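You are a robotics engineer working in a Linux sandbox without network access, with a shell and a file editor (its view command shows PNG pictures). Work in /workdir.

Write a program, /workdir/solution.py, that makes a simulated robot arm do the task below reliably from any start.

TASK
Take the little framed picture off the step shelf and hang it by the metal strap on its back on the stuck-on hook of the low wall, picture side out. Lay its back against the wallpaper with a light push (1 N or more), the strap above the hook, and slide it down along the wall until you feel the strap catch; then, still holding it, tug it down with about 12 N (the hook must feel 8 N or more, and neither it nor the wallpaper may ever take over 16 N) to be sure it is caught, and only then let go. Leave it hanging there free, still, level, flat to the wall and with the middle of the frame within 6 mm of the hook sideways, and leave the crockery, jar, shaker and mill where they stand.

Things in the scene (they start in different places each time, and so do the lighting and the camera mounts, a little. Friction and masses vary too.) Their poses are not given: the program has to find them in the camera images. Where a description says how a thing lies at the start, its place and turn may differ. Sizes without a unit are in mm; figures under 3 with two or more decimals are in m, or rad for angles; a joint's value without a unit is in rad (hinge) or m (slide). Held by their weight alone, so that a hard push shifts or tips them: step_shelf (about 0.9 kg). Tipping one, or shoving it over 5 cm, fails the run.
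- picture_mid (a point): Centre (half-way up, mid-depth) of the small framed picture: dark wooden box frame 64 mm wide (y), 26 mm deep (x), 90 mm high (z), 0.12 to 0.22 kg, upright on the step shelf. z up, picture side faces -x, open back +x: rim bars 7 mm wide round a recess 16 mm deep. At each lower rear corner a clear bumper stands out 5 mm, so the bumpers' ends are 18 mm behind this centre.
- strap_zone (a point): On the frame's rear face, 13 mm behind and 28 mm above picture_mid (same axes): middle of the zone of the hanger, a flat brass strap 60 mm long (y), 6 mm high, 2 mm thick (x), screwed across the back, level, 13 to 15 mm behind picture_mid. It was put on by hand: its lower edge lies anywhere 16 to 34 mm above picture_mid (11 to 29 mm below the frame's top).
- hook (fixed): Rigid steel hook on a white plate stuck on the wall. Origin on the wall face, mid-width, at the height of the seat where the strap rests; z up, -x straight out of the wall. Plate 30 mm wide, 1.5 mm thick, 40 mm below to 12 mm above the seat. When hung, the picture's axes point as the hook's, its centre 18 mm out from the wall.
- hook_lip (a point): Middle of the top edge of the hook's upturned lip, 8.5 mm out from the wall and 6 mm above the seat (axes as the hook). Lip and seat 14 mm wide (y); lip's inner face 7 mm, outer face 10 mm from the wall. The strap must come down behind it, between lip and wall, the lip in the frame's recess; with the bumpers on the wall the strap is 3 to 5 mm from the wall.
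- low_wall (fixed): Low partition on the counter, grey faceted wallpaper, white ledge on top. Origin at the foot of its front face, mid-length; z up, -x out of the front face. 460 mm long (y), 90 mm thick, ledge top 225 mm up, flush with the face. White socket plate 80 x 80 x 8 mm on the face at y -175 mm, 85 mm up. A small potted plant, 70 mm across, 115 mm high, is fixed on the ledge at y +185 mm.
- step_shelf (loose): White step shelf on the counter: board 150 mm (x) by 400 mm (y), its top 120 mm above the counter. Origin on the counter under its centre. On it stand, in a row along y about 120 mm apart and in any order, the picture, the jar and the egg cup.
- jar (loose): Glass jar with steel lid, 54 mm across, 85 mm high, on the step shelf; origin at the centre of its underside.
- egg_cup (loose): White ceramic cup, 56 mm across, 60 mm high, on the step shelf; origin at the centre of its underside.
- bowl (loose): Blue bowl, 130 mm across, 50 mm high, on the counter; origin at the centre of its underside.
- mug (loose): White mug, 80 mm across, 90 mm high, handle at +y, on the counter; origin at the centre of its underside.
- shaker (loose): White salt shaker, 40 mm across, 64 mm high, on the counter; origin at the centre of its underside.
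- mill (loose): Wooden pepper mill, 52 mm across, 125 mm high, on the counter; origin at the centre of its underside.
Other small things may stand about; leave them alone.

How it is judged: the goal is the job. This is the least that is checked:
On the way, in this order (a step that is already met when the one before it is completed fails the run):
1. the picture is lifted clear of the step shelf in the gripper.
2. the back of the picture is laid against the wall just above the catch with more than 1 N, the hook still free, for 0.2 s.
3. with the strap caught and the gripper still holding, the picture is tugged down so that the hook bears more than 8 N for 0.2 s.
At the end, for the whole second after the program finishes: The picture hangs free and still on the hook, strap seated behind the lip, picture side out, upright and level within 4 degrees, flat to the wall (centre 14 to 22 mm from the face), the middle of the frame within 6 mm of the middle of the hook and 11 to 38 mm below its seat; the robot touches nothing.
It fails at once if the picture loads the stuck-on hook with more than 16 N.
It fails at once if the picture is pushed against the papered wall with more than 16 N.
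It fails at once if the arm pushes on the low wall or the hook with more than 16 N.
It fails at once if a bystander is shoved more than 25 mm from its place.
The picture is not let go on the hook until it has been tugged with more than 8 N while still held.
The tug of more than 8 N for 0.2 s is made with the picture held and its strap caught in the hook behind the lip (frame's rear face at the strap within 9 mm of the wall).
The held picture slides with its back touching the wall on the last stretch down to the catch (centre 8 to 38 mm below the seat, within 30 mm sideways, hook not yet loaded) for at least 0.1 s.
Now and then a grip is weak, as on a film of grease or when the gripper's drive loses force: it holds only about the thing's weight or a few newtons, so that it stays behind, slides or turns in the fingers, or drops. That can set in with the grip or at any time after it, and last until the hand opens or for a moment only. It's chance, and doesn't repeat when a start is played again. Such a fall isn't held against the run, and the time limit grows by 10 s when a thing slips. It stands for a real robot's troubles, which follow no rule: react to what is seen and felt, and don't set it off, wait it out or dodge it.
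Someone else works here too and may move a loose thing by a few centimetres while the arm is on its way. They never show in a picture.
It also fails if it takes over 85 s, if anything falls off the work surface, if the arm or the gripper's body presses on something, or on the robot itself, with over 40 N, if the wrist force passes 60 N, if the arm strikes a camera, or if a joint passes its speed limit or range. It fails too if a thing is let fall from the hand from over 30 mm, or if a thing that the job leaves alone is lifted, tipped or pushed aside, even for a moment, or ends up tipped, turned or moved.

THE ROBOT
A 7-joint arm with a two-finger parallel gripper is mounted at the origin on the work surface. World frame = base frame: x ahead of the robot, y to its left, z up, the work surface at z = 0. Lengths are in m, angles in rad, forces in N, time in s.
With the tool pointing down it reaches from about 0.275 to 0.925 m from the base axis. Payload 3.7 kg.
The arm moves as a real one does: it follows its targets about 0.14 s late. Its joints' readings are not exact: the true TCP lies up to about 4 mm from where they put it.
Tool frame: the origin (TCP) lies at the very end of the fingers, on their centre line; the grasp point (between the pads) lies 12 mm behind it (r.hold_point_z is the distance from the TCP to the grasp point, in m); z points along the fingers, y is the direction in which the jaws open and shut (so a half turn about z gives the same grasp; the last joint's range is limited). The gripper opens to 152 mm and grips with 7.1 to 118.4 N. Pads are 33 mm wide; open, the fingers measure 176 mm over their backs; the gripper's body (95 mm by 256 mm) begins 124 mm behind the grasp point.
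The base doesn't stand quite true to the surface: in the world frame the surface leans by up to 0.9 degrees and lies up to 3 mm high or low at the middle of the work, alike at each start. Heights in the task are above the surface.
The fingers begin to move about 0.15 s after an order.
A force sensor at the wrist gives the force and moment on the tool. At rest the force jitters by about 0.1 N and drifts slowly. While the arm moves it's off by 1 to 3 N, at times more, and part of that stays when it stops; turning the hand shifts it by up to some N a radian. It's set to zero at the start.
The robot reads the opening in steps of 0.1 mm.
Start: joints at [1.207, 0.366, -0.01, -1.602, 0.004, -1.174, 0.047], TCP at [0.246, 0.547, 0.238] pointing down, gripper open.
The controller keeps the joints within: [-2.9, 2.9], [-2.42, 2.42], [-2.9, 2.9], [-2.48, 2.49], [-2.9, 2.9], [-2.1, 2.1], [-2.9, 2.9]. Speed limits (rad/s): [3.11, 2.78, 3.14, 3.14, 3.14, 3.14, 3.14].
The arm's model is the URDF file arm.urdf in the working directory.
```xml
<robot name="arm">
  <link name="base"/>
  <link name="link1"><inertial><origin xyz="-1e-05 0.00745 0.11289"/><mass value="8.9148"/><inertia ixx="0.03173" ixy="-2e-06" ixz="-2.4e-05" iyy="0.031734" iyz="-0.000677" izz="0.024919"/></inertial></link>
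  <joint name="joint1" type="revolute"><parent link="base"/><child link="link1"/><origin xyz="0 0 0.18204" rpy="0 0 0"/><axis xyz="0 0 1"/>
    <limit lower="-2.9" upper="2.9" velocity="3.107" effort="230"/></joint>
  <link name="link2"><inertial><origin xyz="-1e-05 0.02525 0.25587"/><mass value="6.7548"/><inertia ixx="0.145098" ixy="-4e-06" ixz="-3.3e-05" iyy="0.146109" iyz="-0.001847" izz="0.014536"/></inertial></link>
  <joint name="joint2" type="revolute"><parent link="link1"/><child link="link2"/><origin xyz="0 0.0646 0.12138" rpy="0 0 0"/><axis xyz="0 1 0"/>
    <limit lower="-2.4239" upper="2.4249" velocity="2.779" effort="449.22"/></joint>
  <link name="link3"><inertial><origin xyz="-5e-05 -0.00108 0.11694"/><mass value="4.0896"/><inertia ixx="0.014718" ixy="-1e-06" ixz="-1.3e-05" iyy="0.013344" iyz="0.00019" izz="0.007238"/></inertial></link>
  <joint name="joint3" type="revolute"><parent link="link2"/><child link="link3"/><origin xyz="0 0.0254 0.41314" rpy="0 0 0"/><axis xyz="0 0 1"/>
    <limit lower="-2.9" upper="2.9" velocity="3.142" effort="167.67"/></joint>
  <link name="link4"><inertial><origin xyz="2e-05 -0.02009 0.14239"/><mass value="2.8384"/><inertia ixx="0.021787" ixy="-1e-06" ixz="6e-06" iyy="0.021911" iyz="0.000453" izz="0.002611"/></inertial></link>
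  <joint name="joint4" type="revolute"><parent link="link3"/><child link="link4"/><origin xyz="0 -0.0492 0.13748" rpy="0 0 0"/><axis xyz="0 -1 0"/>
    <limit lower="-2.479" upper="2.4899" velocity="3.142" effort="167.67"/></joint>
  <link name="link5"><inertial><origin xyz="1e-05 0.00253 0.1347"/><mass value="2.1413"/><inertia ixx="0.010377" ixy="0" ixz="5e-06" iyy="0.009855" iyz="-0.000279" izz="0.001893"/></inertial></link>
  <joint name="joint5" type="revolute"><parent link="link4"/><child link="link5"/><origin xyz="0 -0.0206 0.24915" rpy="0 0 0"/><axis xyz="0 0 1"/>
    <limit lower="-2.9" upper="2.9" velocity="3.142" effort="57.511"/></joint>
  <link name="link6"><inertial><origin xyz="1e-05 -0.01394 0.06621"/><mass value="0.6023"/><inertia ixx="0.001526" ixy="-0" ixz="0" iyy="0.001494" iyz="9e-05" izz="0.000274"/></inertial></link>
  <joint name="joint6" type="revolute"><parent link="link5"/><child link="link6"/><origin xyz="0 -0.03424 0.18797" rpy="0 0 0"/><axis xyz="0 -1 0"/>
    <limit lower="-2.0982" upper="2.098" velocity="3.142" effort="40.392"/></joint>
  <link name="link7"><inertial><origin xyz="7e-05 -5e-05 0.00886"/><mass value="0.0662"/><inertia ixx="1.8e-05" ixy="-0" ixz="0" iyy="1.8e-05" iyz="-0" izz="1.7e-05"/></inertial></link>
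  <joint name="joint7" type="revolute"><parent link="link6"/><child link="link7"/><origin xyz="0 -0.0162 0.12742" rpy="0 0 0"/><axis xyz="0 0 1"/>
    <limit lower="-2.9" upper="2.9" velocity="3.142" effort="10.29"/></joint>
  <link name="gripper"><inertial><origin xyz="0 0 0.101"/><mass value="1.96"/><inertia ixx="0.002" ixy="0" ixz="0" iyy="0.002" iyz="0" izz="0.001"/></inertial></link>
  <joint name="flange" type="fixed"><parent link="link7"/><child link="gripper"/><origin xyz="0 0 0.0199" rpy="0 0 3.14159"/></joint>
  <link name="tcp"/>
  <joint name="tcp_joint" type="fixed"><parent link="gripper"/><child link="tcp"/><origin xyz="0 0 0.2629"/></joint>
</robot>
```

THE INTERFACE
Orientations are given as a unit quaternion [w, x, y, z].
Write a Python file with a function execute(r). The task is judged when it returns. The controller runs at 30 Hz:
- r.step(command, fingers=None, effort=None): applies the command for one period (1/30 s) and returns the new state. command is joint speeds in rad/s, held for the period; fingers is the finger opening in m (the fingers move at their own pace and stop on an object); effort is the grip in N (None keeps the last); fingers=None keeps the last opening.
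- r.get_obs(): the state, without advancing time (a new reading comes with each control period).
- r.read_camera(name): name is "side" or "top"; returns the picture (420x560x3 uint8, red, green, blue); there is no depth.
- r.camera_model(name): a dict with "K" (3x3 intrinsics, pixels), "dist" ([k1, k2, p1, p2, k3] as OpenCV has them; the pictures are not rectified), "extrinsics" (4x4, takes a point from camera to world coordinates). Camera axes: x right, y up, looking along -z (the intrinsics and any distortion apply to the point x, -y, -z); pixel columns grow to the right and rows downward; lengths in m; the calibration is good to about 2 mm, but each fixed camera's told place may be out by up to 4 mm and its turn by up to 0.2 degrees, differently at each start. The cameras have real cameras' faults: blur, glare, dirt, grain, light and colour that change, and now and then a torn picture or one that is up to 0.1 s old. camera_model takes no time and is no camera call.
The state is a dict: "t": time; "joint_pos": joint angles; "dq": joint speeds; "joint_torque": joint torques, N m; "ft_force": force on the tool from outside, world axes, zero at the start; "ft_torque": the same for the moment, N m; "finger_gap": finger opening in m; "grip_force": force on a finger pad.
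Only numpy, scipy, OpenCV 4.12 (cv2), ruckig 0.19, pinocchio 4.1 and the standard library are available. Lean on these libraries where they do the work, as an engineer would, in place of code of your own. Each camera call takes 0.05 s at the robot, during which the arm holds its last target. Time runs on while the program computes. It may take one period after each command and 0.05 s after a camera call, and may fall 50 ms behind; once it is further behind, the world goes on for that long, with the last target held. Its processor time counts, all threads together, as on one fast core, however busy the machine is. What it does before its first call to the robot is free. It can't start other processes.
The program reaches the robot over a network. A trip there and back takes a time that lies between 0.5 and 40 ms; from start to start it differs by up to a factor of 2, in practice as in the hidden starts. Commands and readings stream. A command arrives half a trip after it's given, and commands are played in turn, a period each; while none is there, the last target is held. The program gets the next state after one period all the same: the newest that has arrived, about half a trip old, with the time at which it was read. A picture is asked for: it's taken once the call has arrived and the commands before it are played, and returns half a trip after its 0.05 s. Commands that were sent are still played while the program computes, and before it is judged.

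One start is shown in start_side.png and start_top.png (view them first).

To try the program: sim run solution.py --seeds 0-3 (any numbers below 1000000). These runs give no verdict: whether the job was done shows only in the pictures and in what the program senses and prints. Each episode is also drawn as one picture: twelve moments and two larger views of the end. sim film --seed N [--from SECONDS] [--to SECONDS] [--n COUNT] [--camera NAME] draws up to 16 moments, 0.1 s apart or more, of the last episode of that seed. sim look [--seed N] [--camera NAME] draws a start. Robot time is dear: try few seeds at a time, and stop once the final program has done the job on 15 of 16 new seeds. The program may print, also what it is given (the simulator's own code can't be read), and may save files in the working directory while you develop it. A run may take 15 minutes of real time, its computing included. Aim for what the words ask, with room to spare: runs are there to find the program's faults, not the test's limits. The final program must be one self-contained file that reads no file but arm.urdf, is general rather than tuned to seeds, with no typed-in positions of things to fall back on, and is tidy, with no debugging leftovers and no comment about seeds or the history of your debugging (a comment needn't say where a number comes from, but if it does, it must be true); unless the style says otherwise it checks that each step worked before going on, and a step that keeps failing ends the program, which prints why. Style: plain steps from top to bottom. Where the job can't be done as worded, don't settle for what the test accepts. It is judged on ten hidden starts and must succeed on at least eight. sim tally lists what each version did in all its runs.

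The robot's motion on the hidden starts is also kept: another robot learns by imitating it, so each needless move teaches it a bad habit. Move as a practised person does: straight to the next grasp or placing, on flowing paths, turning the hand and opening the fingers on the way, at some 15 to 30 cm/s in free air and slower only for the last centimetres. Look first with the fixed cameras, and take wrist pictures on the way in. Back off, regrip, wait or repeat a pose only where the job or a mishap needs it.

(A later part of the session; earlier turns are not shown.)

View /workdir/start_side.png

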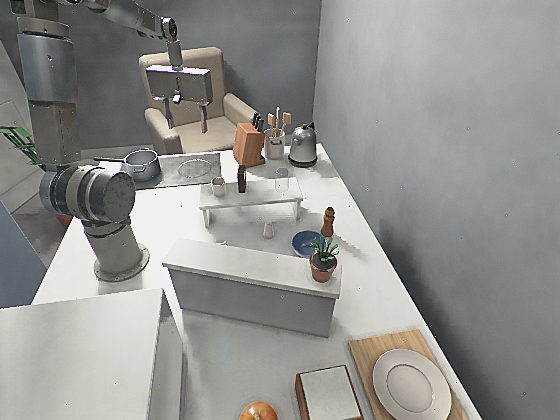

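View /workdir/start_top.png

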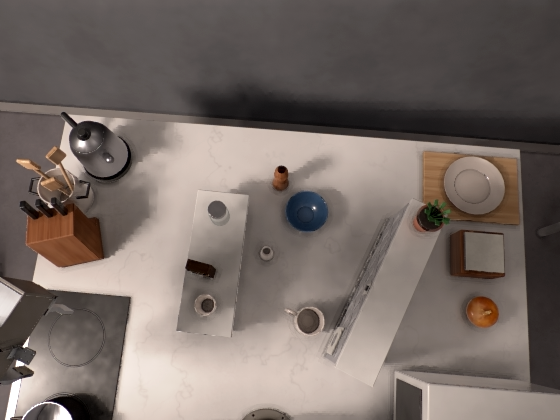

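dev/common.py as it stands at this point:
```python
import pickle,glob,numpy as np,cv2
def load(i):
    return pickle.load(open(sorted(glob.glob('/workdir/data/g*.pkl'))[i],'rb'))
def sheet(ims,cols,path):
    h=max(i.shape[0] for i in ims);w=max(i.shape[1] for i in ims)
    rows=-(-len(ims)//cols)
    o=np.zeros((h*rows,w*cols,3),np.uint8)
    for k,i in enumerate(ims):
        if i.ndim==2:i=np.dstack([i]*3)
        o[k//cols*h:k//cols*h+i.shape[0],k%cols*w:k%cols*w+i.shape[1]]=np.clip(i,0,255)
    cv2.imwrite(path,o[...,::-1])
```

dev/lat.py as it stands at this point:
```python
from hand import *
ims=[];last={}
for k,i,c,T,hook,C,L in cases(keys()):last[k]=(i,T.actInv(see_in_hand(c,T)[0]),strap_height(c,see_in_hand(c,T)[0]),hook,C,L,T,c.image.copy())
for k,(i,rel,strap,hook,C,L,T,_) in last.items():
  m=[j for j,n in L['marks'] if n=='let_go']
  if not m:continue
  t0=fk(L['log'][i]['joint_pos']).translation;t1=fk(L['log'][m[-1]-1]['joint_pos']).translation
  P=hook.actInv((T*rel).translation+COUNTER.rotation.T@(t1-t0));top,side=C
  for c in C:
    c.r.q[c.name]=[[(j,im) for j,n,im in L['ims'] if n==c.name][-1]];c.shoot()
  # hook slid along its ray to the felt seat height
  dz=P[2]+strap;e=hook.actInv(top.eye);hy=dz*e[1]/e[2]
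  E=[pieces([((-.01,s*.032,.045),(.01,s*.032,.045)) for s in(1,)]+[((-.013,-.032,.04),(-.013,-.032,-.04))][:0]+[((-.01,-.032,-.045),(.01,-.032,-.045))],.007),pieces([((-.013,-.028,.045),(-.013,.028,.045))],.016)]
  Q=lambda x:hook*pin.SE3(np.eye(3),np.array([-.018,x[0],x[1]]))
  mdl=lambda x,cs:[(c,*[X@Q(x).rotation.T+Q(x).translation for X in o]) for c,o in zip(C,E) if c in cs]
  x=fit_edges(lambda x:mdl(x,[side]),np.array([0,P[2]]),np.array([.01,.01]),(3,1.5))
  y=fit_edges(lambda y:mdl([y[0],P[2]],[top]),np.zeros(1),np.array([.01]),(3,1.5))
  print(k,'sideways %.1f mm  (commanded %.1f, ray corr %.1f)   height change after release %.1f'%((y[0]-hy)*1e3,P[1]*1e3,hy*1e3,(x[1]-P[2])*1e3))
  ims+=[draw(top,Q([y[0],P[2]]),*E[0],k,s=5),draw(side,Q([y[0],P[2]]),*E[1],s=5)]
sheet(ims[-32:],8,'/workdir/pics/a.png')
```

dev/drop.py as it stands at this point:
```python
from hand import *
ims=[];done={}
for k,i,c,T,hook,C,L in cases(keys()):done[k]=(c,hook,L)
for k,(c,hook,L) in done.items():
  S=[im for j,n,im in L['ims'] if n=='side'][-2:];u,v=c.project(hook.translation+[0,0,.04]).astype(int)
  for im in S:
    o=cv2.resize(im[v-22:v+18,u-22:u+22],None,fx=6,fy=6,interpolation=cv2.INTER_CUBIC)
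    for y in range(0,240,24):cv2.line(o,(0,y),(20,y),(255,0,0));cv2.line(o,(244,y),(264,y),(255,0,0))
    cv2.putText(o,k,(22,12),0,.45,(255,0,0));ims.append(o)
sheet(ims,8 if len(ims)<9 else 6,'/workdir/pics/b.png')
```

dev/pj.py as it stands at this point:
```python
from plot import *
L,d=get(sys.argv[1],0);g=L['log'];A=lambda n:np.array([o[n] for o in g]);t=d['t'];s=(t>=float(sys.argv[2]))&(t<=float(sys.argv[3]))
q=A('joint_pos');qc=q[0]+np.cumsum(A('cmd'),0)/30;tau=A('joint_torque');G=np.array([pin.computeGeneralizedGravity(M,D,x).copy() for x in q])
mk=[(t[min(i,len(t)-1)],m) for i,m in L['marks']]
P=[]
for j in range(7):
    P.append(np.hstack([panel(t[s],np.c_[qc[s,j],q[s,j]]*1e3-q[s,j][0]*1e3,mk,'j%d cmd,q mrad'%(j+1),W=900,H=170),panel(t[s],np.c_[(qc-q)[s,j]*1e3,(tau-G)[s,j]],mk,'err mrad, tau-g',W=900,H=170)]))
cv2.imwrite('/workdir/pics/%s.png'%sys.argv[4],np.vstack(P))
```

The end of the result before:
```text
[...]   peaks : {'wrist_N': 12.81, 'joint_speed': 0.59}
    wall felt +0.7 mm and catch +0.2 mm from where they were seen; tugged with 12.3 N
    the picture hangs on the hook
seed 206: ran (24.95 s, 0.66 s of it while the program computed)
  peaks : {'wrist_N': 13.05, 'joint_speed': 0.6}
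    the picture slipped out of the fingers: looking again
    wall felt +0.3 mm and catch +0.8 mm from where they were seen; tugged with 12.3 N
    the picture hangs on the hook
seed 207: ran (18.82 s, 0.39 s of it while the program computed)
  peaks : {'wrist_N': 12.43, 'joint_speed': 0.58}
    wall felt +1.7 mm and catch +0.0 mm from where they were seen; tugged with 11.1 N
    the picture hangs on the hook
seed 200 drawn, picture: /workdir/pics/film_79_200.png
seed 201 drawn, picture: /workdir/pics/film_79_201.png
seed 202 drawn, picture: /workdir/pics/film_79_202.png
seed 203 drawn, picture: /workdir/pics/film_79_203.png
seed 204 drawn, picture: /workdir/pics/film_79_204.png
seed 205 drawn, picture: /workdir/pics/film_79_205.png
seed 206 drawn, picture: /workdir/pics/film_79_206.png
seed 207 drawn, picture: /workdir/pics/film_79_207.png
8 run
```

```bash
cd /workdir; sim run solution.py --seeds 208-215 | sed 's/(forces smoothed.*limit)//' | grep -v "printed:\|drawn"; cd dev; python -c "
from common import *
import glob
for n,R in(('a',range(200,208)),('b',range(208,216))):
  ims=[]
  for s in R:
    im=cv2.imread(sorted(glob.glob('/workdir/pics/film_*_%d.png'%s))[-1])[...,::-1][675:]
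    o=np.hstack([im[110:400,110:500],im[120:410,700:1090]]);o=cv2.resize(o,None,fx=1.2,fy=1.2,interpolation=2);cv2.putText(o,str(s),(4,20),0,.7,(255,0,0),2);ims.append(o)
  sheet(ims,2,'/workdir/pics/%s.png'%n)"
```

View /workdir/pics/a.png

View /workdir/pics/b.png

```text
seed 208: ran (16.92 s, 0.53 s of it while the program computed)
  peaks : {'wrist_N': 11.56, 'joint_speed': 0.31}
    wall felt +1.6 mm and catch +0.9 mm from where they were seen; tugged with 12.1 N
    the picture hangs on the hook
seed 209: ran (16.53 s, 0.38 s of it while the program computed)
  peaks : {'wrist_N': 10.64, 'joint_speed': 0.32}
    wall felt +2.0 mm and catch +3.9 mm from where they were seen; tugged with 10.7 N
    the picture hangs on the hook
seed 210: ran (15.53 s, 0.53 s of it while the program computed)
  peaks : {'wrist_N': 13.09, 'joint_speed': 0.22}
    wall felt +5.9 mm and catch +8.9 mm from where they were seen; tugged with 11.2 N
    the picture hangs on the hook
seed 211: ran (17.69 s, 0.55 s of it while the program computed)
  peaks : {'wrist_N': 10.42, 'joint_speed': 0.4}
    wall felt +0.5 mm and catch +1.7 mm from where they were seen; tugged with 10.6 N
    the picture hangs on the hook
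seed 212: ran (16.97 s, 0.32 s of it while the program computed)
  peaks : {'wrist_N': 12.52, 'joint_speed': 0.74}
    wall felt -0.2 mm and catch +1.7 mm from where they were seen; tugged with 13.1 N
    the picture hangs on the hook
seed 213: ran (18.12 s, 0.36 s of it while the program computed)
  peaks : {'wrist_N': 10.65, 'joint_speed': 0.52}
    wall felt -0.5 mm and catch -1.0 mm from where they were seen; tugged with 10.9 N
    the picture hangs on the hook
seed 214: ran (18.04 s, 0.4 s of it while the program computed)
  peaks : {'wrist_N': 11.17, 'joint_speed': 0.29}
    wall felt +1.7 mm and catch -0.3 mm from where they were seen; tugged with 11.3 N
    the picture hangs on the hook
seed 215: ran (19.83 s, 0.4 s of it while the program computed)
  peaks : {'wrist_N': 11.03, 'joint_speed': 0.21}
    wall felt +0.8 mm and catch -1.5 mm from where they were seen; tugged with 11.3 N
    the picture hangs on the hook
8 run
```

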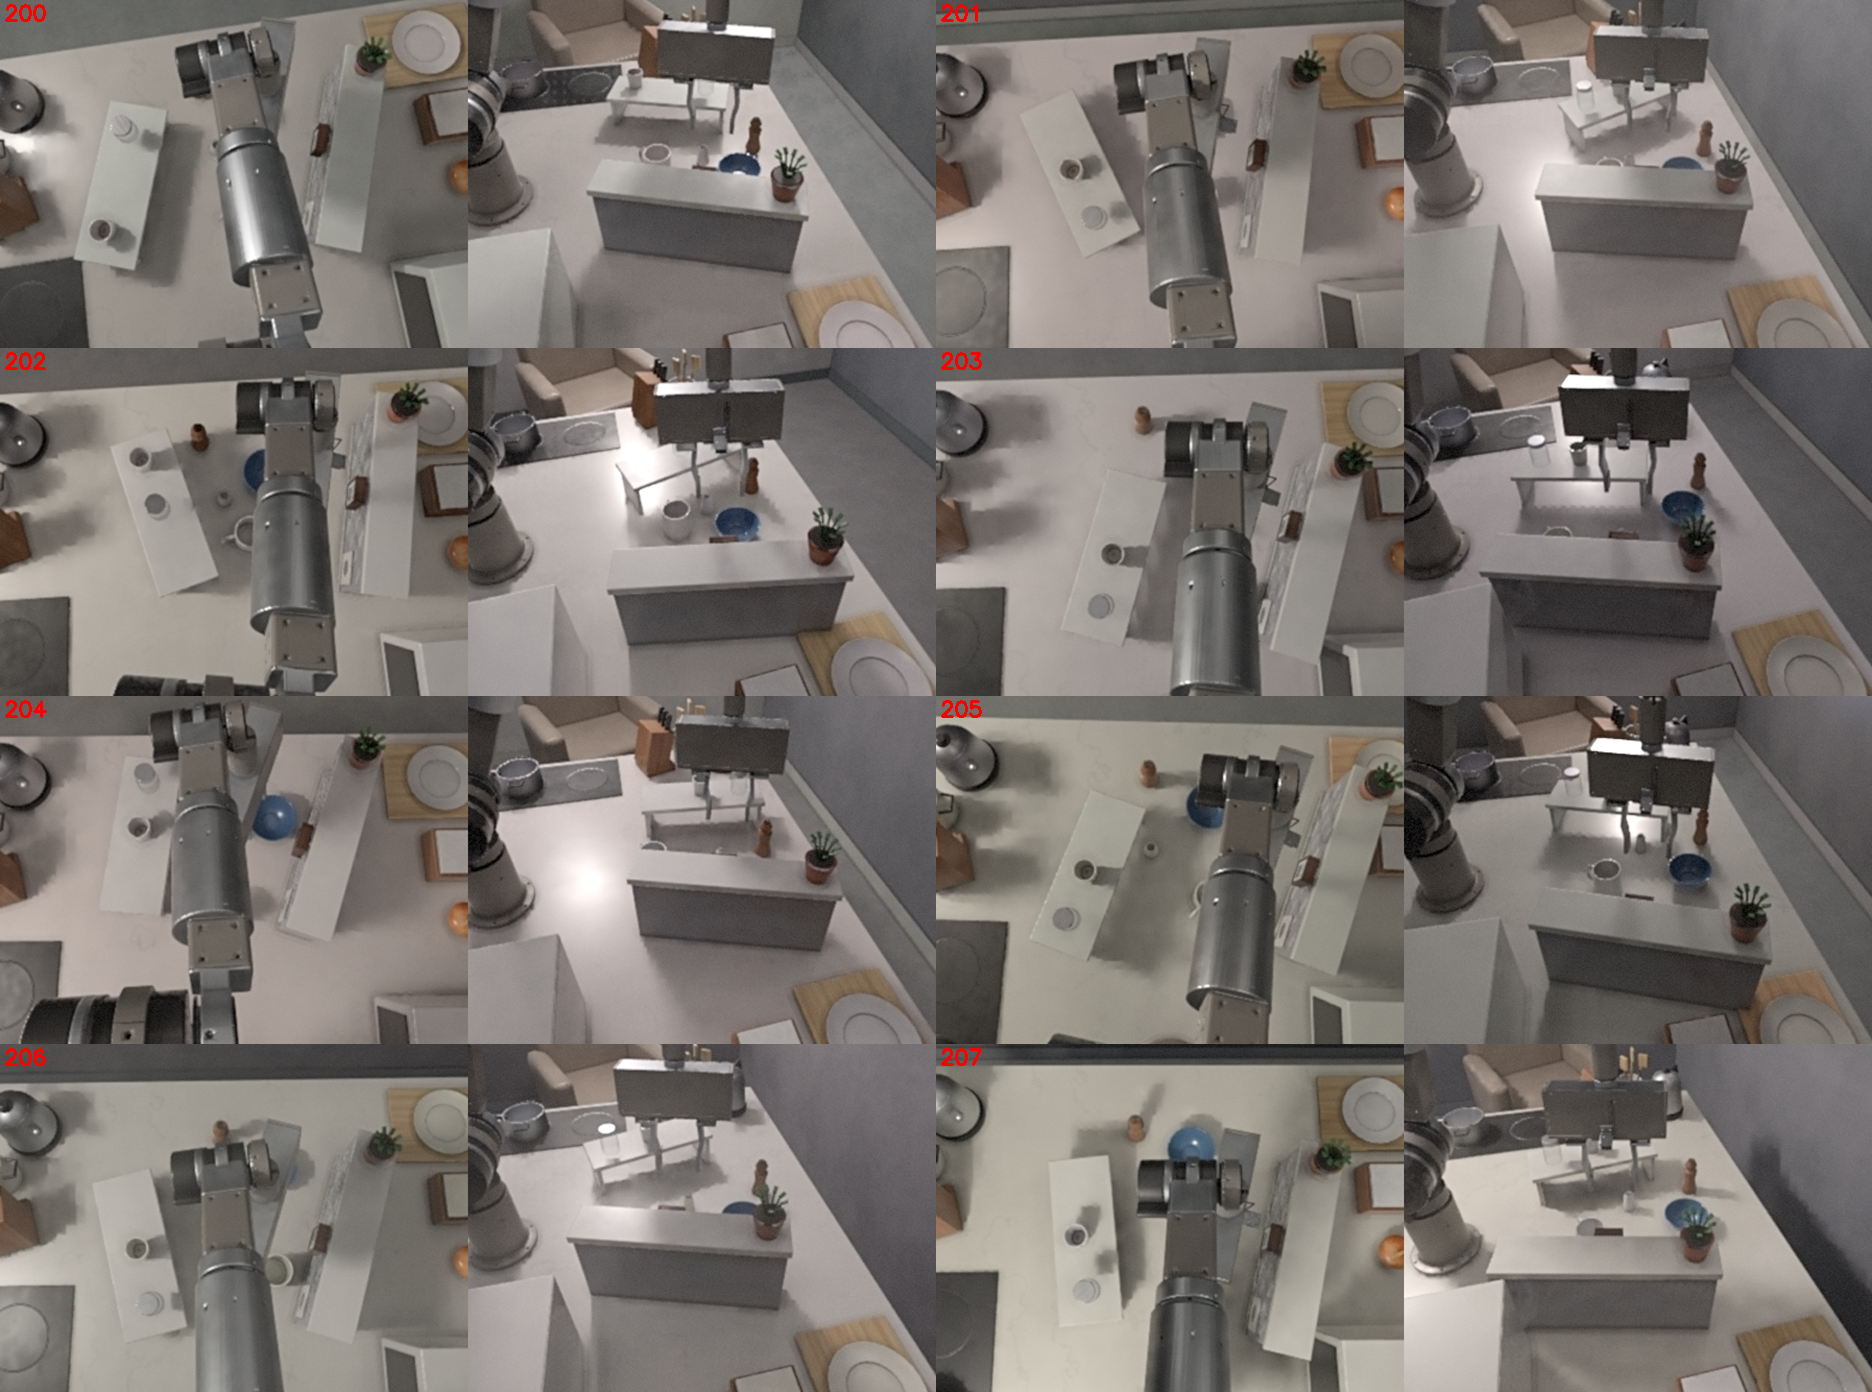

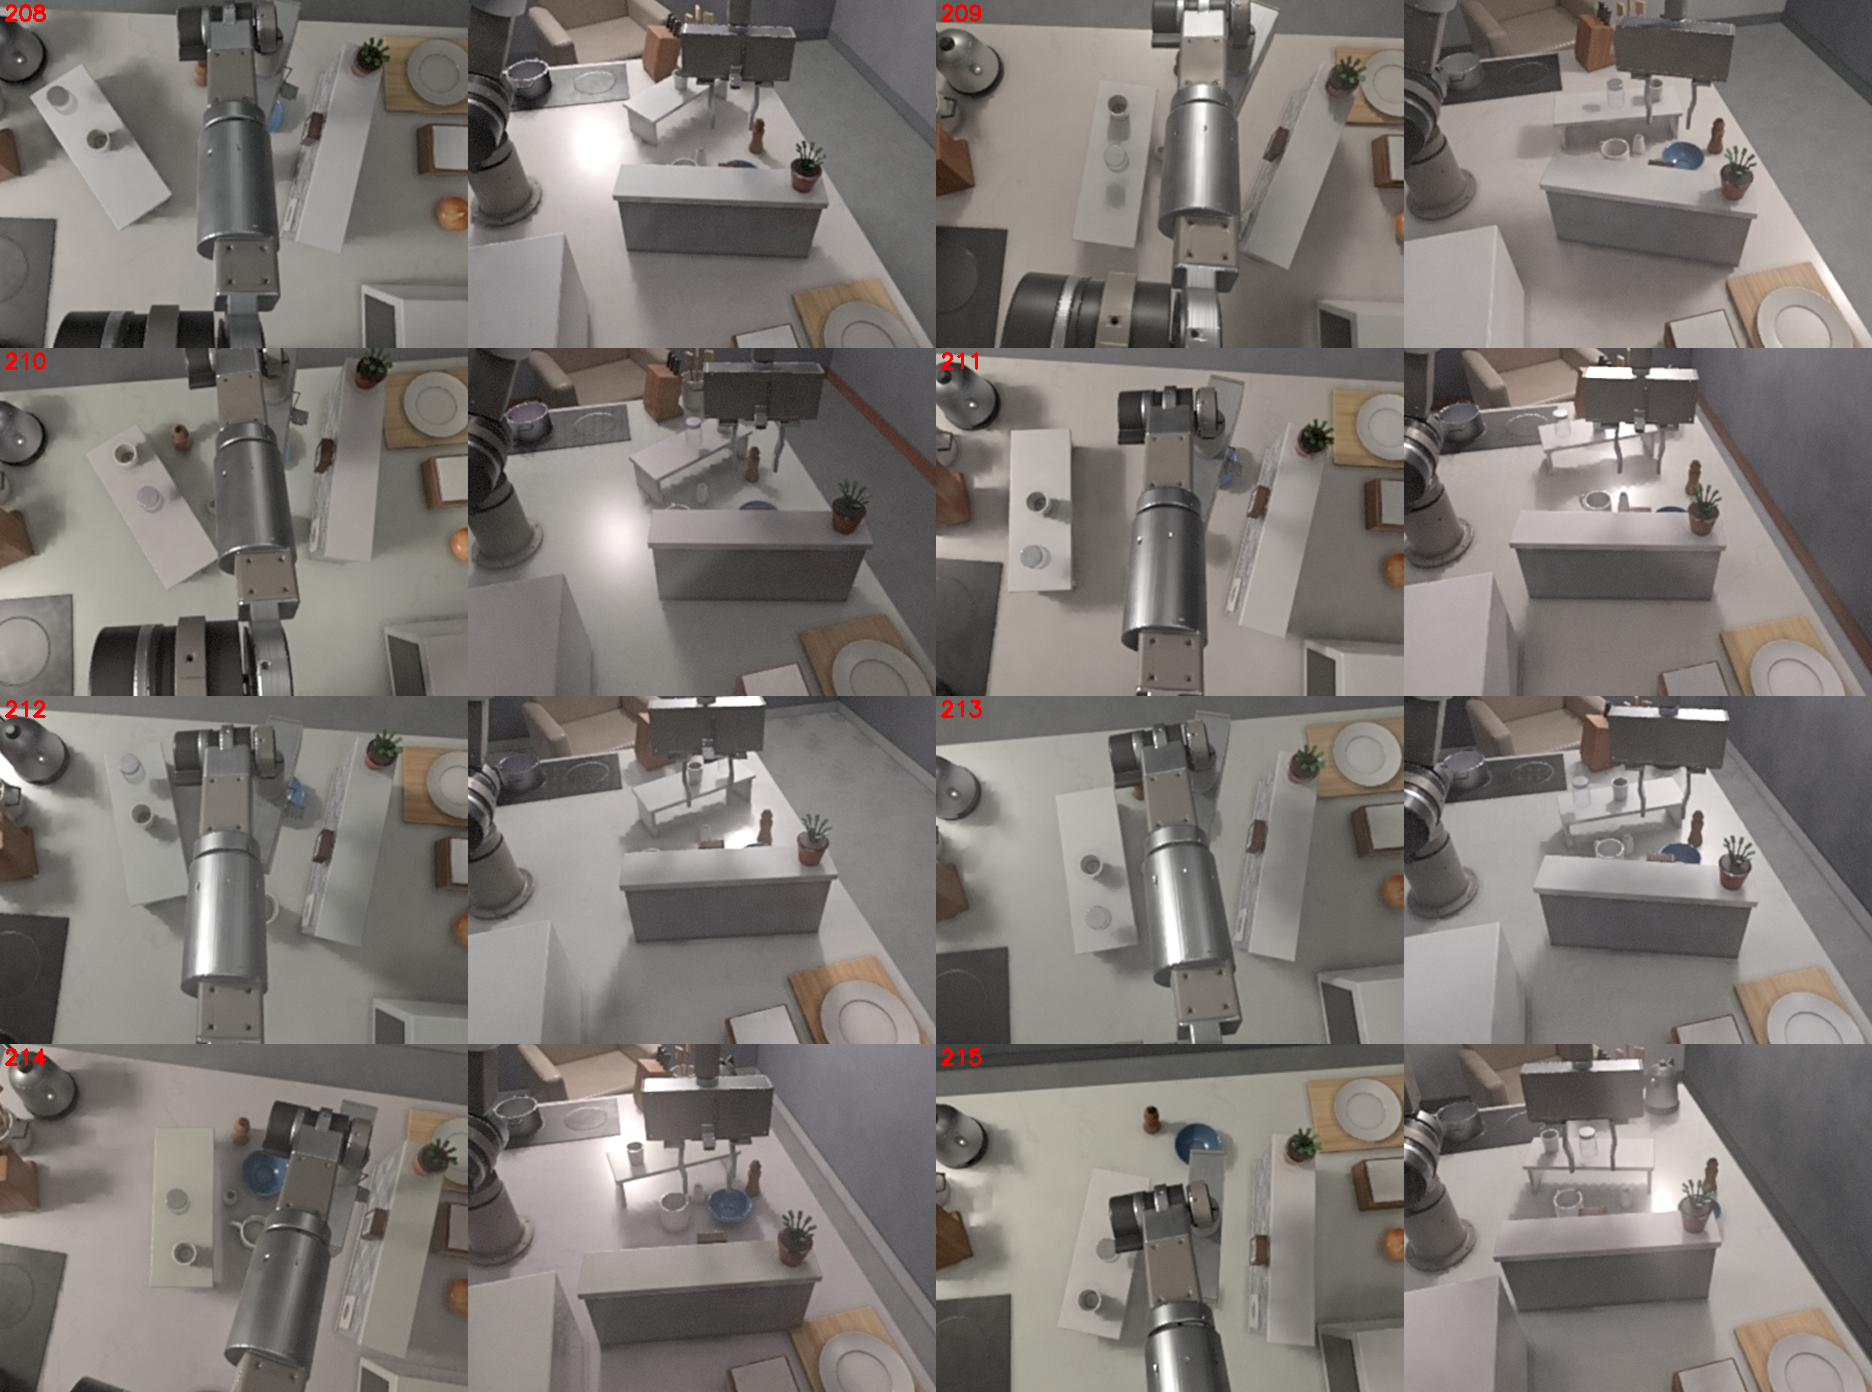

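```bash
cd /workdir; sim film --seed 210 --from 10.5 --to 15.4 --n 12 --camera side; cat solution.py dev/f_shot.py dev/harness.py > dev/run.py; sim run dev/run.py --seeds 210 | grep -v drawn; cd dev; K=$(ls -tr ../runs | tail -1 | sed 's/.pkl//'); python lat.py $K; cp ../pics/a.png ../pics/c.png; python drop.py $K; python hand.py $K; python -c "
import cv2,numpy as np
from common import sheet
sheet([cv2.imread('/workdir/pics/%s.png'%n)[:,:530,::-1] for n in 'abc'],3,'/workdir/pics/a.png')"
```

View /workdir/pics/a.png

```text
picture: /workdir/pics/part_2_210.png
seed 210: ran (16.22 s, 0.41 s of it while the program computed)
  peaks (forces smoothed over 0.04 s; joint_speed as a share of its limit): {'wrist_N': 12.24, 'joint_speed': 0.22}
  printed:
    wall felt +1.2 mm and catch +4.5 mm from where they were seen; tugged with 11.6 N
    the picture hangs on the hook
    log 55049_699
1 run
55049_699 sideways -0.3 mm  (commanded 0.5, ray corr -1.4)   height change after release -2.5
55049_699 194 [ 0.14 -0.15 -0.53] 2.6 0.93 0.034 0.55
```

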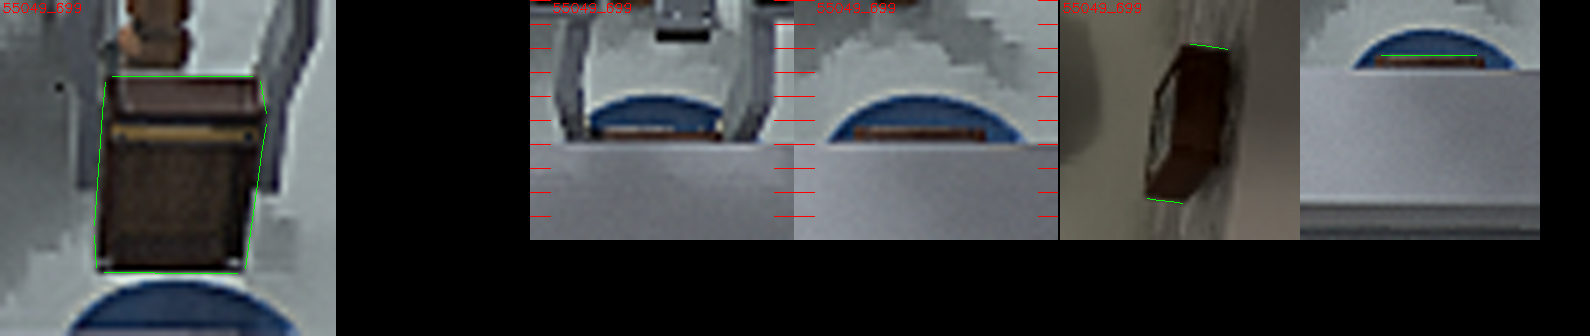

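```bash
cd /workdir; cat > dev/f_all.py <<'E'

_c={'a':0,'b':0,'c':0};_s1,_s2,_s3=still_there,slide_and_tug,grasp
def still_there(*a):
    _c['a']+=1;return _s1(*a) and _c['a']>1
def slide_and_tug(arm,feel,lowest):
    f=_s2(arm,feel,lowest);_c['b']+=1
    if _c['b']==1:raise Slipped('INJECTED')
    return f
def grasp(arm):
    _c['c']+=1
    if _c['c']==2:raise Mishap('INJECTED on ledge')
    _s3(arm)
E
cat solution.py dev/f_all.py dev/harness.py > dev/run.py; sim run dev/run.py --seeds 13; cd dev; K=$(ls -tr ../runs | tail -1 | sed 's/.pkl//'); python plot.py $K -1.898 0 60 b; python lat.py $K; cd ..; sim tally | tail -12; python -m py_compile solution.py; grep -n "print\|seed" solution.py
```

View /workdir/pics/b.png

```text
seed 13: ran (39.64 s, 0.65 s of it while the program computed)
  peaks (forces smoothed over 0.04 s; joint_speed as a share of its limit): {'wrist_N': 15.29, 'joint_speed': 0.26}
  printed:
    the picture has been moved: looking again
    INJECTED: taking the picture off the wall
    standing the picture on the ledge to take a new grip
    INJECTED on ledge: looking again
    wall felt +1.4 mm and catch +2.9 mm from where they were seen; tugged with 10.9 N
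    the picture hangs on the hook
    WEAK [ 7.8583 28.45  ] 2 2.717122435569763
    log 21782_757
seed 13 drawn, picture: /workdir/pics/film_89_13.png
1 run
21782_757 sideways 2.2 mm  (commanded 0.5, ray corr -1.0)   height change after release -1.4
version 6, dev/run.py: 8 runs, on seeds 8-15; peak wrist force 14 N, highest fall 0 mm, largest shift of a thing to be left alone 0 mm
version 7, dev/run.py: 1 runs, on seeds 1; peak wrist force 14 N, highest fall 0 mm, largest shift of a thing to be left alone 0 mm
version 8, dev/run.py: 1 runs, on seeds 15; peak wrist force 10 N, highest fall 0 mm, largest shift of a thing to be left alone 0 mm
version 9, dev/run.py: 1 runs, on seeds 9; peak wrist force 12 N, highest fall 0 mm, largest shift of a thing to be left alone 0 mm
version 10, dev/run.py: 1 runs, on seeds 15; peak wrist force 9 N, highest fall 0 mm, largest shift of a thing to be left alone 0 mm
version 11, dev/run.py: 1 runs, on seeds 6; peak wrist force 12 N, highest fall 0 mm, largest shift of a thing to be left alone 0 mm
version 12, dev/run.py: 1 runs, on seeds 10; peak wrist force 11 N, highest fall 0 mm, largest shift of a thing to be left alone 0 mm
version 13, dev/run.py: 1 runs, on seeds 12; peak wrist force 10 N, highest fall 0 mm, largest shift of a thing to be left alone 0 mm
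version 14, dev/grab.py: 28 runs, on seeds 100-127; peak wrist force 0 N, highest fall 0 mm, largest shift of a thing to be left alone 0 mm
version 15, solution.py as it stands: 16 runs, on seeds 200-215; peak wrist force 14 N, highest fall 0 mm, largest shift of a thing to be left alone 0 mm
version 16, dev/run.py: 1 runs, on seeds 210; peak wrist force 12 N, highest fall 0 mm, largest shift of a thing to be left alone 0 mm
version 17, dev/run.py: 1 runs, on seeds 13; peak wrist force 15 N, highest fall 0 mm, largest shift of a thing to be left alone 0 mm
626:        print("the grip is weak: gripping again")
860:        print(f"{reason}: taking the picture off the wall")
864:    print(f"wall felt {touch[0] * 1000:+.1f} mm and catch {catch * 1000:+.1f} mm from where they were seen; "
883:                print("the grip has gone weak")
885:                print("the picture does not sit true in the fingers")
890:            print("standing the picture on the ledge to take a new grip")
893:            print(f"{reason}: looking again")
906:        print("the picture hangs on the hook")
908:        print(f"stopped: {reason}")
```

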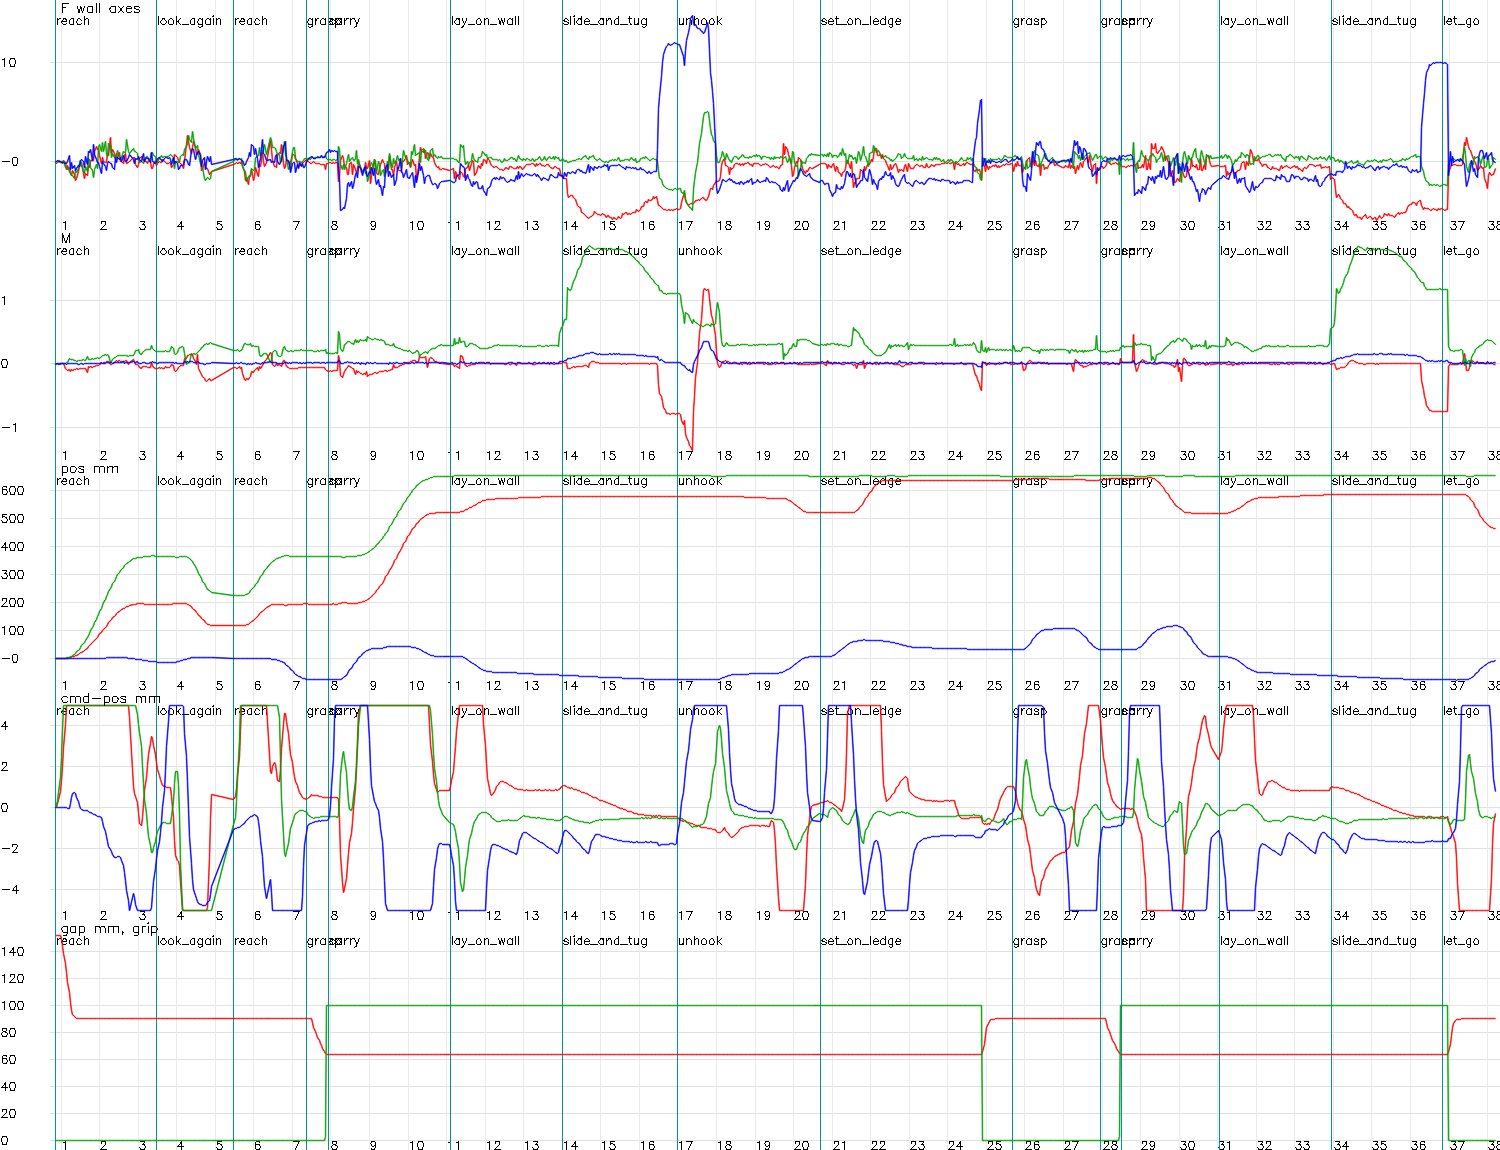

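```bash
cd /workdir && python3 -m py_compile solution.py && wc -l solution.py && grep -n -i -E "seed|debug|open\(|imwrite|np\.save" solution.py; sim tally | tail -40
```

```text
908 solution.py
588:    def open(self):
627:        arm.open()
787:    arm.open()
793:    arm.open()
810:    arm.open()
826:    arm.open()
versions 1-5: 28 runs
version 6, dev/run.py: 8 runs, on seeds 8-15; peak wrist force 14 N, highest fall 0 mm, largest shift of a thing to be left alone 0 mm
version 7, dev/run.py: 1 runs, on seeds 1; peak wrist force 14 N, highest fall 0 mm, largest shift of a thing to be left alone 0 mm
version 8, dev/run.py: 1 runs, on seeds 15; peak wrist force 10 N, highest fall 0 mm, largest shift of a thing to be left alone 0 mm
version 9, dev/run.py: 1 runs, on seeds 9; peak wrist force 12 N, highest fall 0 mm, largest shift of a thing to be left alone 0 mm
version 10, dev/run.py: 1 runs, on seeds 15; peak wrist force 9 N, highest fall 0 mm, largest shift of a thing to be left alone 0 mm
version 11, dev/run.py: 1 runs, on seeds 6; peak wrist force 12 N, highest fall 0 mm, largest shift of a thing to be left alone 0 mm
version 12, dev/run.py: 1 runs, on seeds 10; peak wrist force 11 N, highest fall 0 mm, largest shift of a thing to be left alone 0 mm
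version 13, dev/run.py: 1 runs, on seeds 12; peak wrist force 10 N, highest fall 0 mm, largest shift of a thing to be left alone 0 mm
version 14, dev/grab.py: 28 runs, on seeds 100-127; peak wrist force 0 N, highest fall 0 mm, largest shift of a thing to be left alone 0 mm
version 15, solution.py as it stands: 16 runs, on seeds 200-215; peak wrist force 14 N, highest fall 0 mm, largest shift of a thing to be left alone 0 mm
version 16, dev/run.py: 1 runs, on seeds 210; peak wrist force 12 N, highest fall 0 mm, largest shift of a thing to be left alone 0 mm
version 17, dev/run.py: 1 runs, on seeds 13; peak wrist force 15 N, highest fall 0 mm, largest shift of a thing to be left alone 0 mm
```

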